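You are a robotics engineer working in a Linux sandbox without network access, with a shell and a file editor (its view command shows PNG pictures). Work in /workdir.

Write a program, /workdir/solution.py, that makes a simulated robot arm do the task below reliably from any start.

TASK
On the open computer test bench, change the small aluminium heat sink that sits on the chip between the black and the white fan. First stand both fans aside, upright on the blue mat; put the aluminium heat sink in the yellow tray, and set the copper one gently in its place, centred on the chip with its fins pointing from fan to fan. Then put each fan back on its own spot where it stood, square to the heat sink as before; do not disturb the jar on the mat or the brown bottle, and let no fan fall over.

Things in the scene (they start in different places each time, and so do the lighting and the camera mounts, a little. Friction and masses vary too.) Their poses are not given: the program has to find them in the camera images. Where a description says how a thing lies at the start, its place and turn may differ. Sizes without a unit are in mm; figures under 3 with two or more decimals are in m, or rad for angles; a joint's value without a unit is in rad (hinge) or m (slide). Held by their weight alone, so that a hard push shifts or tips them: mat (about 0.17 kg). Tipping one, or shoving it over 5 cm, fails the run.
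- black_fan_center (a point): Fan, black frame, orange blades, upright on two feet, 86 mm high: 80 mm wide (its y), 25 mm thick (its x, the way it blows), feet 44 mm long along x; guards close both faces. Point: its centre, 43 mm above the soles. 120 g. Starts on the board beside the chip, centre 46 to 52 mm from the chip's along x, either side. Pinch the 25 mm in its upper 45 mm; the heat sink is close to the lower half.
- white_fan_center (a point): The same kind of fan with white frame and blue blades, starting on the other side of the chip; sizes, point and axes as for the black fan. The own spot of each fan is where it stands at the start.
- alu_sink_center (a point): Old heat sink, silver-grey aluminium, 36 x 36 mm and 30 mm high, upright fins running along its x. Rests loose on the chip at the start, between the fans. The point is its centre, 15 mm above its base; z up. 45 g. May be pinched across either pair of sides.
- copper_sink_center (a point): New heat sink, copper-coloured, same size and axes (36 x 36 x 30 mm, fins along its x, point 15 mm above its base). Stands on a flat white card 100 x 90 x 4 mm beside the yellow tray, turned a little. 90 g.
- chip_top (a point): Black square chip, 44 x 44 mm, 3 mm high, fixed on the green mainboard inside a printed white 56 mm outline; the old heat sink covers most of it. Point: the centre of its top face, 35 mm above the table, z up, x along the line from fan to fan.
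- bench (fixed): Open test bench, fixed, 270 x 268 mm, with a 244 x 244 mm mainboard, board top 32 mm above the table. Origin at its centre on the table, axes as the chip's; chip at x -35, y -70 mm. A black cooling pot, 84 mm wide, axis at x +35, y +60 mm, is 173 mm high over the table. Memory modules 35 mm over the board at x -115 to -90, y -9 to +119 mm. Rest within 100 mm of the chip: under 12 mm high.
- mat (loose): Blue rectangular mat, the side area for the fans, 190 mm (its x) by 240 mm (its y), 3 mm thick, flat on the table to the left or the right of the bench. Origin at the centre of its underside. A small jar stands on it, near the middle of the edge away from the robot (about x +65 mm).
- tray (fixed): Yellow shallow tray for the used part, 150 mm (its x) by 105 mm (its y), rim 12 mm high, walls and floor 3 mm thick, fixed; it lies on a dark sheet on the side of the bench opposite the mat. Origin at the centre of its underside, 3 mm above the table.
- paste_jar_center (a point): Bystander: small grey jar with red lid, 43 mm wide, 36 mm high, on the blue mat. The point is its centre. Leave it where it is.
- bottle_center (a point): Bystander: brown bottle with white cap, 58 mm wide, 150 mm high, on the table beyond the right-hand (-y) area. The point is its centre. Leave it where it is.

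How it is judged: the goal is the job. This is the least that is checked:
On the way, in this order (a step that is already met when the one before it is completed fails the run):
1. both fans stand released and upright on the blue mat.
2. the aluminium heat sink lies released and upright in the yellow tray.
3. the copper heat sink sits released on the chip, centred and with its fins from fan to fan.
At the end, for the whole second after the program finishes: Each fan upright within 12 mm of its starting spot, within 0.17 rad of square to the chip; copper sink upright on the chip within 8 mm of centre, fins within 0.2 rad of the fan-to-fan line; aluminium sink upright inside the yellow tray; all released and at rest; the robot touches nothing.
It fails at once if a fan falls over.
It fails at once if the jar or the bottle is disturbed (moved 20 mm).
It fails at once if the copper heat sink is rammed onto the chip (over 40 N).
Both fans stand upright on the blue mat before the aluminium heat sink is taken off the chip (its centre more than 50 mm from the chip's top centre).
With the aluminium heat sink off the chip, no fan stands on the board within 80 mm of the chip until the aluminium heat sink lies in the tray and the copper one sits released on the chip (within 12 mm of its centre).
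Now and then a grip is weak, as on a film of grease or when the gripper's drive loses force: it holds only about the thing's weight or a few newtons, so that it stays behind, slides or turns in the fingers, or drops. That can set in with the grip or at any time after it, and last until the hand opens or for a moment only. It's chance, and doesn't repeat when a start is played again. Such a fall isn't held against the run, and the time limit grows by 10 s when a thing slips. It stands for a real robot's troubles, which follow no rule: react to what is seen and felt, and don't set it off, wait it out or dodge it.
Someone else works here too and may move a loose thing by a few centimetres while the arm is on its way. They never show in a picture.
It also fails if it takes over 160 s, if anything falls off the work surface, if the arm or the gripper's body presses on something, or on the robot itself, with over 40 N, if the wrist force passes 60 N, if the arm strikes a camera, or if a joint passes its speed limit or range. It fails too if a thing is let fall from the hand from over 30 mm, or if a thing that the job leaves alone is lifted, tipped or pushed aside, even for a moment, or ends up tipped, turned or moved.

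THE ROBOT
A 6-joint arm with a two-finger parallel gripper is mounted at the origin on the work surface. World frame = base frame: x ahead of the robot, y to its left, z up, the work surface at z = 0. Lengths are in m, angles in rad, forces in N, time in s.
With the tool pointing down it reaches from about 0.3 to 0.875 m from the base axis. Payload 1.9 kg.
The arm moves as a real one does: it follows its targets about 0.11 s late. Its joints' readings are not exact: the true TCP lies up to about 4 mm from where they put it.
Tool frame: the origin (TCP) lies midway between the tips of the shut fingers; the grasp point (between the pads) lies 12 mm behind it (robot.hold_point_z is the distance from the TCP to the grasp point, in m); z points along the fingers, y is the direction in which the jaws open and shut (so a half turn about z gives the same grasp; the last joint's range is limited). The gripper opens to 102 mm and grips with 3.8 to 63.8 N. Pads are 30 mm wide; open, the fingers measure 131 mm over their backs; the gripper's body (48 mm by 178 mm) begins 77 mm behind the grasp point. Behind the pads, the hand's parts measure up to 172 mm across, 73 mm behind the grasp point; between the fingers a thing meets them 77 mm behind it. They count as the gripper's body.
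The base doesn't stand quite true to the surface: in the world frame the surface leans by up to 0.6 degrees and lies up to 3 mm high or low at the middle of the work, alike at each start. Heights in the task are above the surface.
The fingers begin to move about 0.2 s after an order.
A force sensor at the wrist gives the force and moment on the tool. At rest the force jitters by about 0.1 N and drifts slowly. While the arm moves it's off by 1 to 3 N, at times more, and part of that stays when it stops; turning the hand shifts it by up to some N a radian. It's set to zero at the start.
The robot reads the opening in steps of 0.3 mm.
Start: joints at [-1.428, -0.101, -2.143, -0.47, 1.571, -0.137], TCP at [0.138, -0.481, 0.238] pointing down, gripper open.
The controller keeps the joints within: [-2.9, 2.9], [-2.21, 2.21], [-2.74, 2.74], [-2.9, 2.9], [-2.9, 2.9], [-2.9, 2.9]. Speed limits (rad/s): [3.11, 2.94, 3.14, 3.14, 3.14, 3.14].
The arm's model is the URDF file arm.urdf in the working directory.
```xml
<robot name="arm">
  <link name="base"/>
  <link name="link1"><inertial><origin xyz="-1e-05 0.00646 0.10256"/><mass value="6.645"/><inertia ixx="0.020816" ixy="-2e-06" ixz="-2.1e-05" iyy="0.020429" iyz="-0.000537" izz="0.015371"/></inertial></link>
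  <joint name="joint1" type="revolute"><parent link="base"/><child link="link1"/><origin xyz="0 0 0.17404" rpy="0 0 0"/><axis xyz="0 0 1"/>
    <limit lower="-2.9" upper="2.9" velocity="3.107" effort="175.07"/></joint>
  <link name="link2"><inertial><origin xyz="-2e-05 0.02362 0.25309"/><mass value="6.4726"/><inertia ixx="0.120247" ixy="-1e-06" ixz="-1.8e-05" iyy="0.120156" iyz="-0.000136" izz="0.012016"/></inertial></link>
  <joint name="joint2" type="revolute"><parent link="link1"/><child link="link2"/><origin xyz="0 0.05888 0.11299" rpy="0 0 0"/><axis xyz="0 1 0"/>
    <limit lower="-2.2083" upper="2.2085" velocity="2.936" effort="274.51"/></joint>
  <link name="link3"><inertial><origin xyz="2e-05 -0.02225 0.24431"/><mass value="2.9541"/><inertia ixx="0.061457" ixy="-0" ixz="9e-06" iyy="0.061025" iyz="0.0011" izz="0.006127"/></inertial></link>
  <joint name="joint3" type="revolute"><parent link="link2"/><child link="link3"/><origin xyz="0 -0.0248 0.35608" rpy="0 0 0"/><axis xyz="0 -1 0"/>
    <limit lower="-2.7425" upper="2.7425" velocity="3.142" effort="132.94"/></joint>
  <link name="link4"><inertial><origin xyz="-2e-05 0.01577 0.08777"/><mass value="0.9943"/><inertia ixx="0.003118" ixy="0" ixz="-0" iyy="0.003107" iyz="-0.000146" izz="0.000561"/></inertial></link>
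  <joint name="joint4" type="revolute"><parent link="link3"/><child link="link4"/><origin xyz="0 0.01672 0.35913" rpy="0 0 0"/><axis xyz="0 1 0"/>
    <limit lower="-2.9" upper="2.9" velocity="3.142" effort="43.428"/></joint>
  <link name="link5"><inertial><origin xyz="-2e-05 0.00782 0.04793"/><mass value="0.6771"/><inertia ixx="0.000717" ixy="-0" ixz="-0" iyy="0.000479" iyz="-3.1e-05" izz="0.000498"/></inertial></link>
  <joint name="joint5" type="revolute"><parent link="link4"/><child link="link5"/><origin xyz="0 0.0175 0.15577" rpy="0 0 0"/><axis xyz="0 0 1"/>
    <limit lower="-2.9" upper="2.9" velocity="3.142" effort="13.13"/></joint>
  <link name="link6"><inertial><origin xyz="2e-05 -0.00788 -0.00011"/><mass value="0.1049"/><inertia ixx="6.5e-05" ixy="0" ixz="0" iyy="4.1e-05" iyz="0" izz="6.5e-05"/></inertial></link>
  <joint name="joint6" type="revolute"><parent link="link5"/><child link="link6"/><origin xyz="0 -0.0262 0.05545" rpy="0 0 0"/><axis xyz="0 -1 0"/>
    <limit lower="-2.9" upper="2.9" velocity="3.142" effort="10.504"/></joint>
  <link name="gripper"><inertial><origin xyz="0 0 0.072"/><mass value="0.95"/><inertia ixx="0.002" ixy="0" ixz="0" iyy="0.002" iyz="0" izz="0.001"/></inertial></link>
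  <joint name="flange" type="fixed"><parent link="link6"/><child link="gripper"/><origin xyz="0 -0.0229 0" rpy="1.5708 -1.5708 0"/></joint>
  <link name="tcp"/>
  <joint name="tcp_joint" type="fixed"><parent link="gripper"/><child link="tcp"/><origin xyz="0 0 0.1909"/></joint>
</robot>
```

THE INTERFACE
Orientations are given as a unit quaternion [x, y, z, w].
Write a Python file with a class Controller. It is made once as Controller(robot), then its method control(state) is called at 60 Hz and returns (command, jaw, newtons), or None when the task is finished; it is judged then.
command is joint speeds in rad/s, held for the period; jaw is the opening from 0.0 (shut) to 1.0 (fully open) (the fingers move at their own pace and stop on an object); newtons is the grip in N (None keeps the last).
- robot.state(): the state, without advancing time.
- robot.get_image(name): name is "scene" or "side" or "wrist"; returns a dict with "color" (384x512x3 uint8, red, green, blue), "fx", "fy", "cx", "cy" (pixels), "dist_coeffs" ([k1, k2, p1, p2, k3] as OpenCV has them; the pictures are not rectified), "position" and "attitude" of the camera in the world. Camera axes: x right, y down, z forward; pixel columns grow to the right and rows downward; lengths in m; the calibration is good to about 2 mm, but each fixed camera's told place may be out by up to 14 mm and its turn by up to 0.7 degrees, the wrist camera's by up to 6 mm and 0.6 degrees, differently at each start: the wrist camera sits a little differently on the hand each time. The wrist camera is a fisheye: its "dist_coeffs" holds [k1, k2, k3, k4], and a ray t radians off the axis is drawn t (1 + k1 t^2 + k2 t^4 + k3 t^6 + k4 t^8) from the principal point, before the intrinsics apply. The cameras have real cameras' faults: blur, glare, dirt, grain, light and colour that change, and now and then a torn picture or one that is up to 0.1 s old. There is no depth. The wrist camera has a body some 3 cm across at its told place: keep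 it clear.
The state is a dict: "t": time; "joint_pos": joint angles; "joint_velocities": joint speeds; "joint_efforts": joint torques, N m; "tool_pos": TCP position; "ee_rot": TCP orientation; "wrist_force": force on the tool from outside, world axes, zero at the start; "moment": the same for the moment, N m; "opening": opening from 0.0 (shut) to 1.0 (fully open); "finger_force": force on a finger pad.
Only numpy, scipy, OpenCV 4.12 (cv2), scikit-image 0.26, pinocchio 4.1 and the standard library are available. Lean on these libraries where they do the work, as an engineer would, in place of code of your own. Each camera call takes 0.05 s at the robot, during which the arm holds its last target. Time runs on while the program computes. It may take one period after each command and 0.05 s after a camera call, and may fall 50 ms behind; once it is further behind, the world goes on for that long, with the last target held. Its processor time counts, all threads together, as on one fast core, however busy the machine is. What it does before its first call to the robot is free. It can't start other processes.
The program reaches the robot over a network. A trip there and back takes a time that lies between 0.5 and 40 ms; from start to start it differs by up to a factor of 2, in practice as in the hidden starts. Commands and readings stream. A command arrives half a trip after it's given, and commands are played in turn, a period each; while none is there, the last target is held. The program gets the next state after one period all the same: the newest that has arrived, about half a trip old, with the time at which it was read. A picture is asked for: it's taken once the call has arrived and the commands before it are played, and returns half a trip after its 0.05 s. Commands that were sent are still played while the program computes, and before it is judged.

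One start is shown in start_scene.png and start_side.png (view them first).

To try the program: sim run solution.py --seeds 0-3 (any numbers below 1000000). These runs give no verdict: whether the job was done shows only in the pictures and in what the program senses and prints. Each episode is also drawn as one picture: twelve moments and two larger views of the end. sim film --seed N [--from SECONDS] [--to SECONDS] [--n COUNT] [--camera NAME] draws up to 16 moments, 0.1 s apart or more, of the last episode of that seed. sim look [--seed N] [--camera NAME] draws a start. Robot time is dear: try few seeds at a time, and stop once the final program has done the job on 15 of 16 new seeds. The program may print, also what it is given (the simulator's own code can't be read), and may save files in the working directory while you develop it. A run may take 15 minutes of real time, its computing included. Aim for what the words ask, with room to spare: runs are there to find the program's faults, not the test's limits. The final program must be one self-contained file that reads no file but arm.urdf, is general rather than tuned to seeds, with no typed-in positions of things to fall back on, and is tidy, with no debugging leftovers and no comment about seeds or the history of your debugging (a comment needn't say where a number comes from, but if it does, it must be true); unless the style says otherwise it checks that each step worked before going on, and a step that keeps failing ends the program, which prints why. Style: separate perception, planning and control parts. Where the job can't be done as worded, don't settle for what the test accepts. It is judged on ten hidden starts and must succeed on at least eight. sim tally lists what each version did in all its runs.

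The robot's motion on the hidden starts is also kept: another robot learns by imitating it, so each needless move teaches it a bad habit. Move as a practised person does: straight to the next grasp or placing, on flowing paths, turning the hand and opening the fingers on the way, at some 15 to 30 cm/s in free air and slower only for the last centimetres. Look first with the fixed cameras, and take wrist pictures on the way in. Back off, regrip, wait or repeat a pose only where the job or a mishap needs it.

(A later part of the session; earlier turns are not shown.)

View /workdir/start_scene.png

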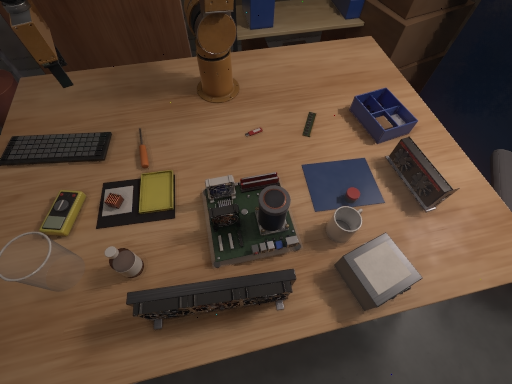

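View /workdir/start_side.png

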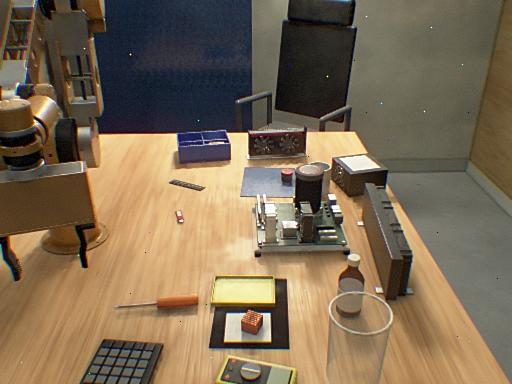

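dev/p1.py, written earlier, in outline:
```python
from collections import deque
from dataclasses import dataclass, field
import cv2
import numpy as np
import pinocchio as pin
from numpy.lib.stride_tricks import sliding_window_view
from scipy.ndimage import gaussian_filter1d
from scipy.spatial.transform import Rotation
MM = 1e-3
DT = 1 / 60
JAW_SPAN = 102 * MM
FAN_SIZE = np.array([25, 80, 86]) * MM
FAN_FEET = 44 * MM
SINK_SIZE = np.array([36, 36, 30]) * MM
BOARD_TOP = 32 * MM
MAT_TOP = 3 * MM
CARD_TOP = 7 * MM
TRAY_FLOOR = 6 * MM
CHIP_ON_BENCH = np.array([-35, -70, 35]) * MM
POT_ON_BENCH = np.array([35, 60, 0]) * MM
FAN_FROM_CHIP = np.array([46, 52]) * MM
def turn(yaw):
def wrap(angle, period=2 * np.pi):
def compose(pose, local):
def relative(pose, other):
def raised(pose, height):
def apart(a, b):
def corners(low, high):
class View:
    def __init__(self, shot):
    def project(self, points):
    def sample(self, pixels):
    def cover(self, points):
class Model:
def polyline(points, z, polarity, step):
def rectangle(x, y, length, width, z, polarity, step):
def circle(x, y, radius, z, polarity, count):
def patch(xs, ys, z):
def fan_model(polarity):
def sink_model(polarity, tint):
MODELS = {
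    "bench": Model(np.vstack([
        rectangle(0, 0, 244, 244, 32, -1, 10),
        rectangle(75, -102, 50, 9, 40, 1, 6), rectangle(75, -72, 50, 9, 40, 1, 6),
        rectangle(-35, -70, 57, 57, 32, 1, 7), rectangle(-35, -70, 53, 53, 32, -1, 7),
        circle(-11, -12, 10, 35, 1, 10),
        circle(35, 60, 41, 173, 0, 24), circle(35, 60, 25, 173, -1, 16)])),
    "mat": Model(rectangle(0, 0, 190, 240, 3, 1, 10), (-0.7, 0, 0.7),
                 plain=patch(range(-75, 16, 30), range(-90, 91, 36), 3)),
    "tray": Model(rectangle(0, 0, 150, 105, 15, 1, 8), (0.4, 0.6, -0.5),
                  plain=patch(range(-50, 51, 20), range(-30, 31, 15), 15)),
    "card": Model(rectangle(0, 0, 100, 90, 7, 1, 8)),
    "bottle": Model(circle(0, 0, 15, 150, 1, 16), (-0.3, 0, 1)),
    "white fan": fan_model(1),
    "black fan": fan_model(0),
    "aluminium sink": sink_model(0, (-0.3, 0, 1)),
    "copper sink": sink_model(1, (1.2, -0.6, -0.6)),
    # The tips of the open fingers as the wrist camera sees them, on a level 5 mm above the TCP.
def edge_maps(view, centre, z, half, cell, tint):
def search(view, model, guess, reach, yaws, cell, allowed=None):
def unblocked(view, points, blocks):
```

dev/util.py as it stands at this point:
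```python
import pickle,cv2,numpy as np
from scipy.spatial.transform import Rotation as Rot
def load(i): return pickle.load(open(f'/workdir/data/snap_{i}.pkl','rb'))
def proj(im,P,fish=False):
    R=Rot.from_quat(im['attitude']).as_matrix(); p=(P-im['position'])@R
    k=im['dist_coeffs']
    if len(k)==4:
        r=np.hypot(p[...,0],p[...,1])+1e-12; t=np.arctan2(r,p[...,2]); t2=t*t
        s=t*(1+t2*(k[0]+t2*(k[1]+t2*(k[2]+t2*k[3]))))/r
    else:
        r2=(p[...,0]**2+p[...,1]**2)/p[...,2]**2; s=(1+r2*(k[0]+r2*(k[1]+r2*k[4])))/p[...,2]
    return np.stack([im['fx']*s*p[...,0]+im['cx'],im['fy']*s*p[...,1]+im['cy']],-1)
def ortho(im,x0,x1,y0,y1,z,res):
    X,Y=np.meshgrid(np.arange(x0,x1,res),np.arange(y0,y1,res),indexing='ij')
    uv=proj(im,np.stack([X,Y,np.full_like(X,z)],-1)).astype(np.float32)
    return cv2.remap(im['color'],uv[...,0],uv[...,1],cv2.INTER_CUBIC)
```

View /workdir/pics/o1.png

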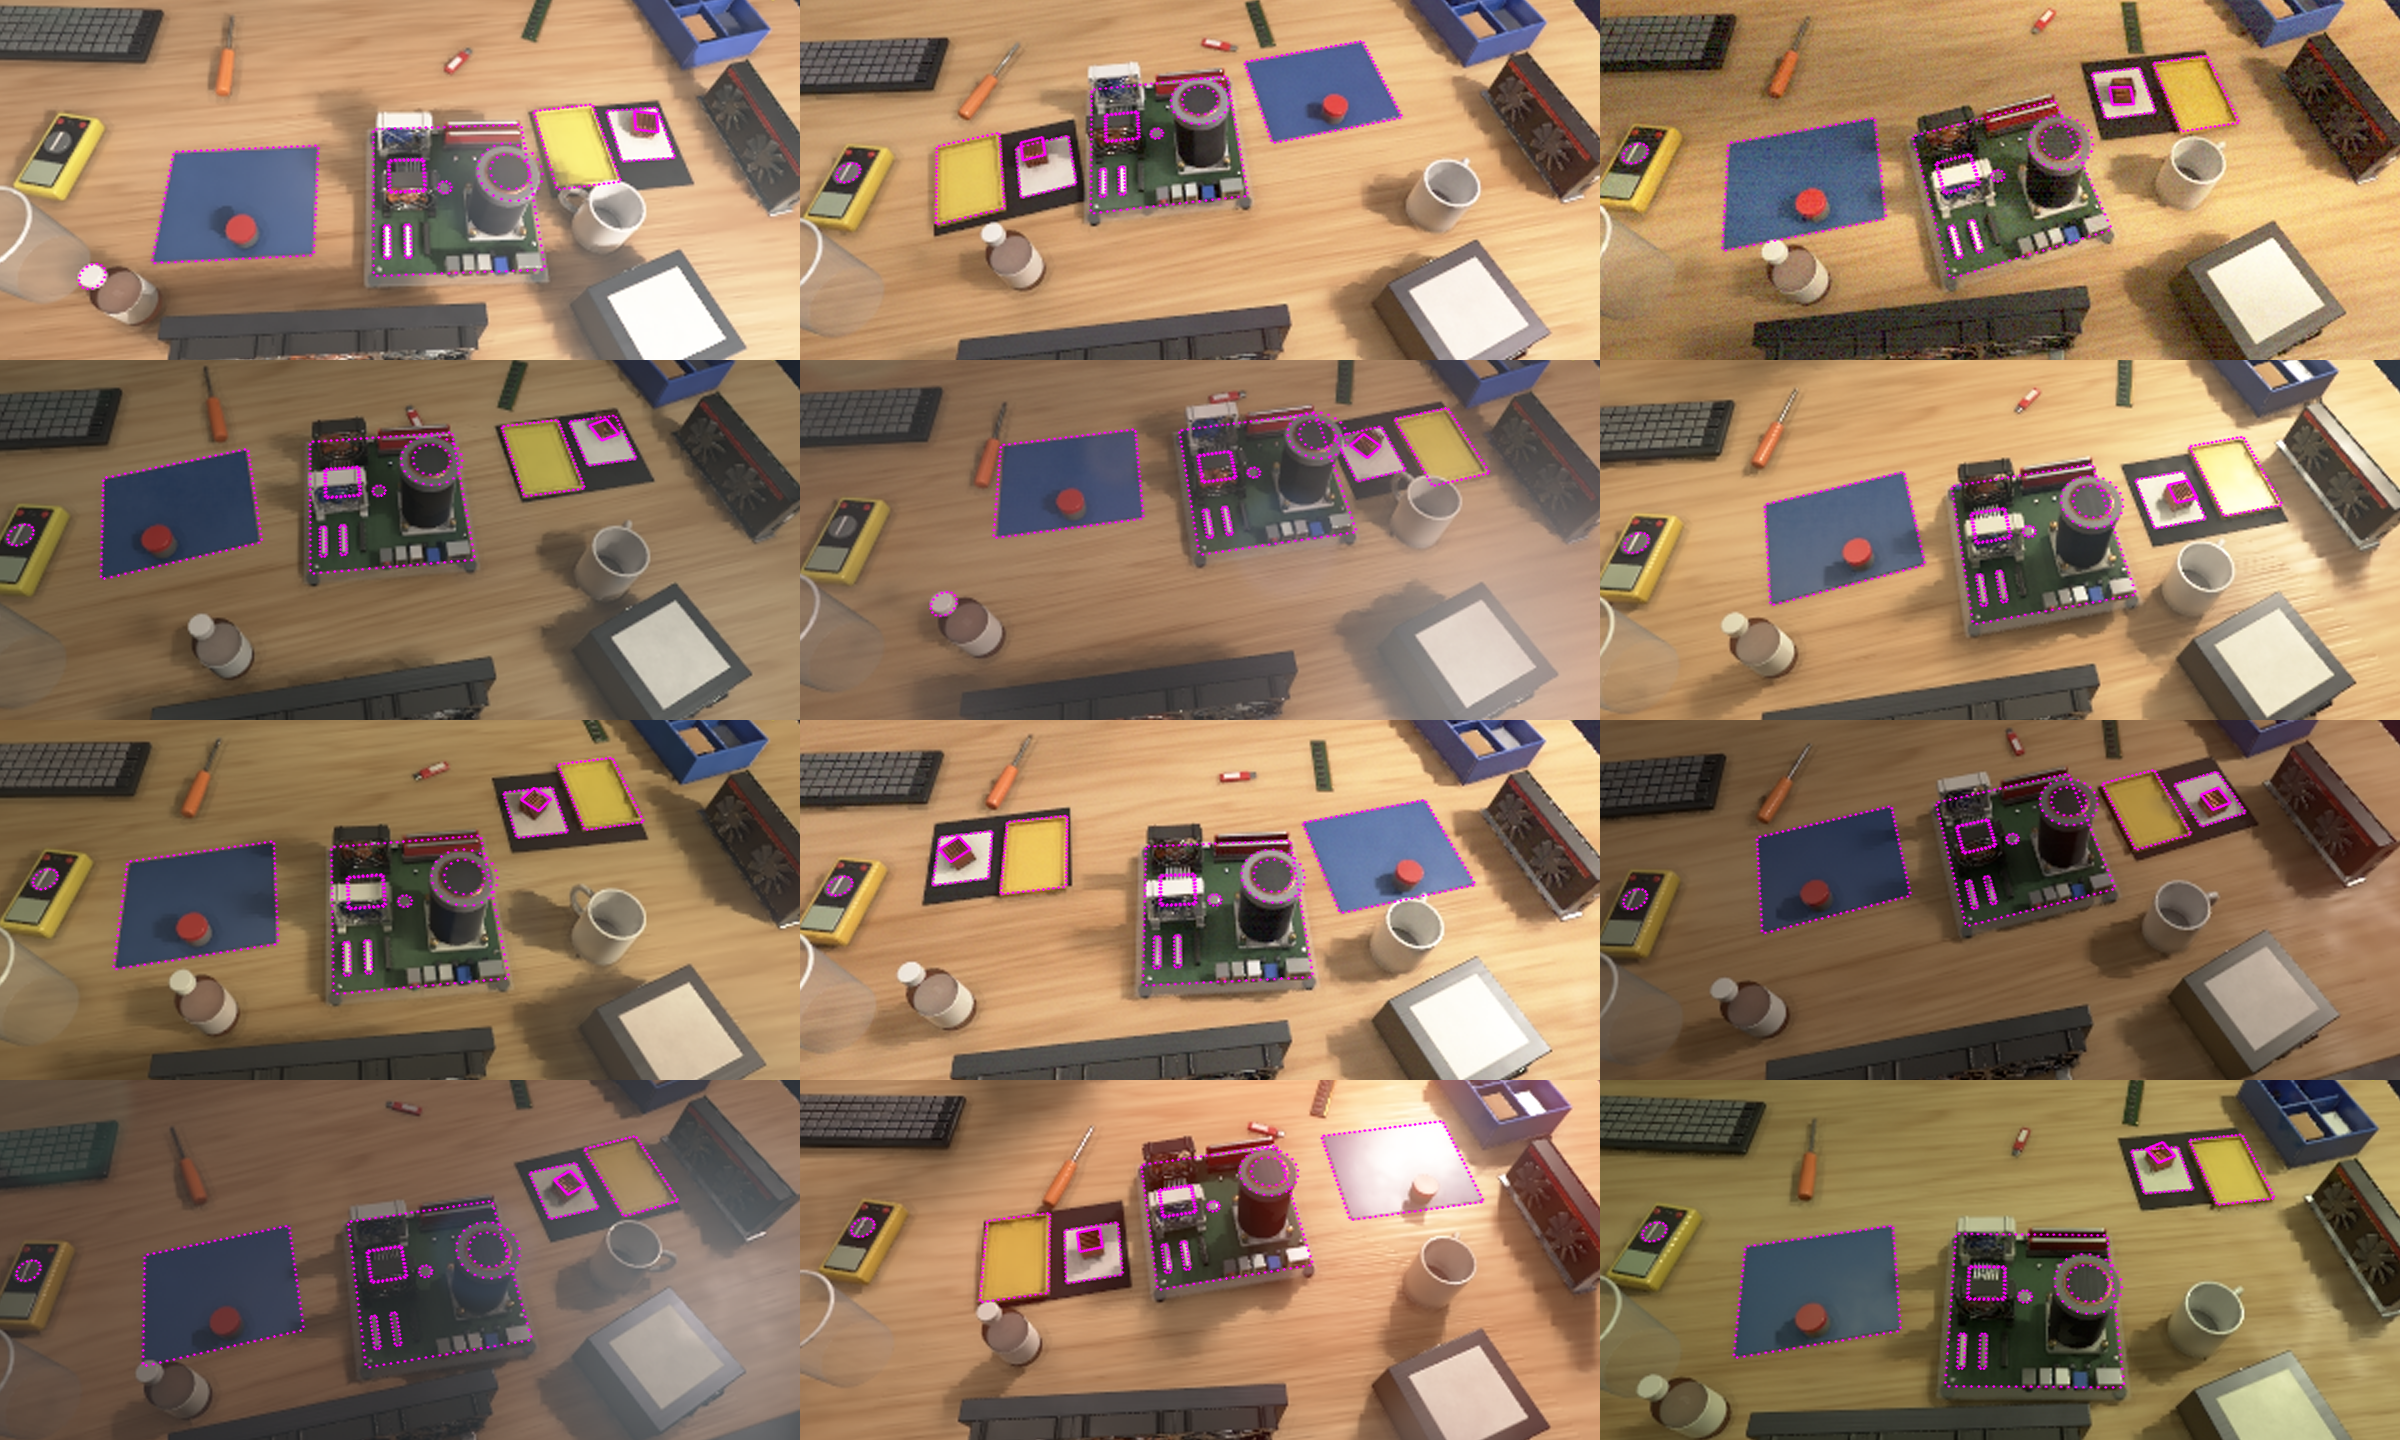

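```bash
cd /workdir; cat > dev/t2.py <<'E'
import sys,time,pickle; sys.path.insert(0,'/workdir/dev')
from p1 import *
from util import load
np.set_printoptions(precision=3,suppress=True,linewidth=200)
# bottle: label rings relative to the cap
acc={}
for i in range(0,24,2):
    v=View(load(i)['scene'][0])
    p,s=search(v,MODELS['bottle'],np.array([.72,-.32,0,0]),.11,[0],.003)
    for z in range(10,110,5):
        acc.setdefault(z,[]).append(search(v,Model(circle(0,0,29,z,0,24)),p,.002,[0],.002)[1])
print({z:round(float(np.mean(a)),2) for z,a in acc.items()})
# mug: rim seen from both cameras, tied to the pot top
for i in (0,1,6,7,9,11,13,14,19):
    d=load(i);v=View(d['scene'][0]);w=View(d['side'][0]);Y=np.arange(-.24,.25,.06)
    b,_=search(v,MODELS['bench'],np.array([.58,0,0,0]),.2,Y,.004);b,_=refine(v,MODELS['bench'],b,np.array([.01,.01,1e-4,.1]))
    c,_=search(w,MODELS['bench'],b,.05,[b[3]],.003);c,_=refine(w,MODELS['bench'],c,np.array([.01,.01,1e-4,.1])); w.position+=(b-c)[:3]
    r=[]
    for z in range(80,126,5):
      for rad in (38,41,44):
        m=Model(np.vstack([circle(0,0,rad,z,0,24),circle(0,0,rad-5,z,-1,24)]))
        p,s=search(v,m,np.array([.7,.33,0,0]),.12,[0],.002); p2,s2=search(w,m,p,.006,[0],.002); r.append((s+s2,s,z,rad,*p[:2]))
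    print(i,np.array(max(r)))
E
python dev/t2.py
```

```text
{10: 0.35, 15: 0.38, 20: 0.41, 25: 0.42, 30: 0.39, 35: 0.32, 40: 0.25, 45: 0.17, 50: 0.16, 55: 0.19, 60: 0.26, 65: 0.35, 70: 0.44, 75: 0.49, 80: 0.47, 85: 0.43, 90: 0.4, 95: 0.36, 100: 0.33, 105: 0.27}
0 [ 1.294  0.773 90.    41.     0.708  0.29 ]
1 [ 1.191  0.618 85.    38.     0.722  0.304]
6 [ 1.273  0.71  95.    38.     0.74   0.412]
7 [ 1.35   0.85  90.    41.     0.718  0.318]
9 [ 1.359  0.667 90.    38.     0.744  0.254]
11 [ 1.36   0.725 95.    38.     0.732  0.266]
13 [ 1.433  0.725 90.    38.     0.71   0.356]
14 [ 0.981  0.76  80.    41.     0.68   0.3  ]
19 [ 1.121  0.819 90.    41.     0.728  0.294]
```

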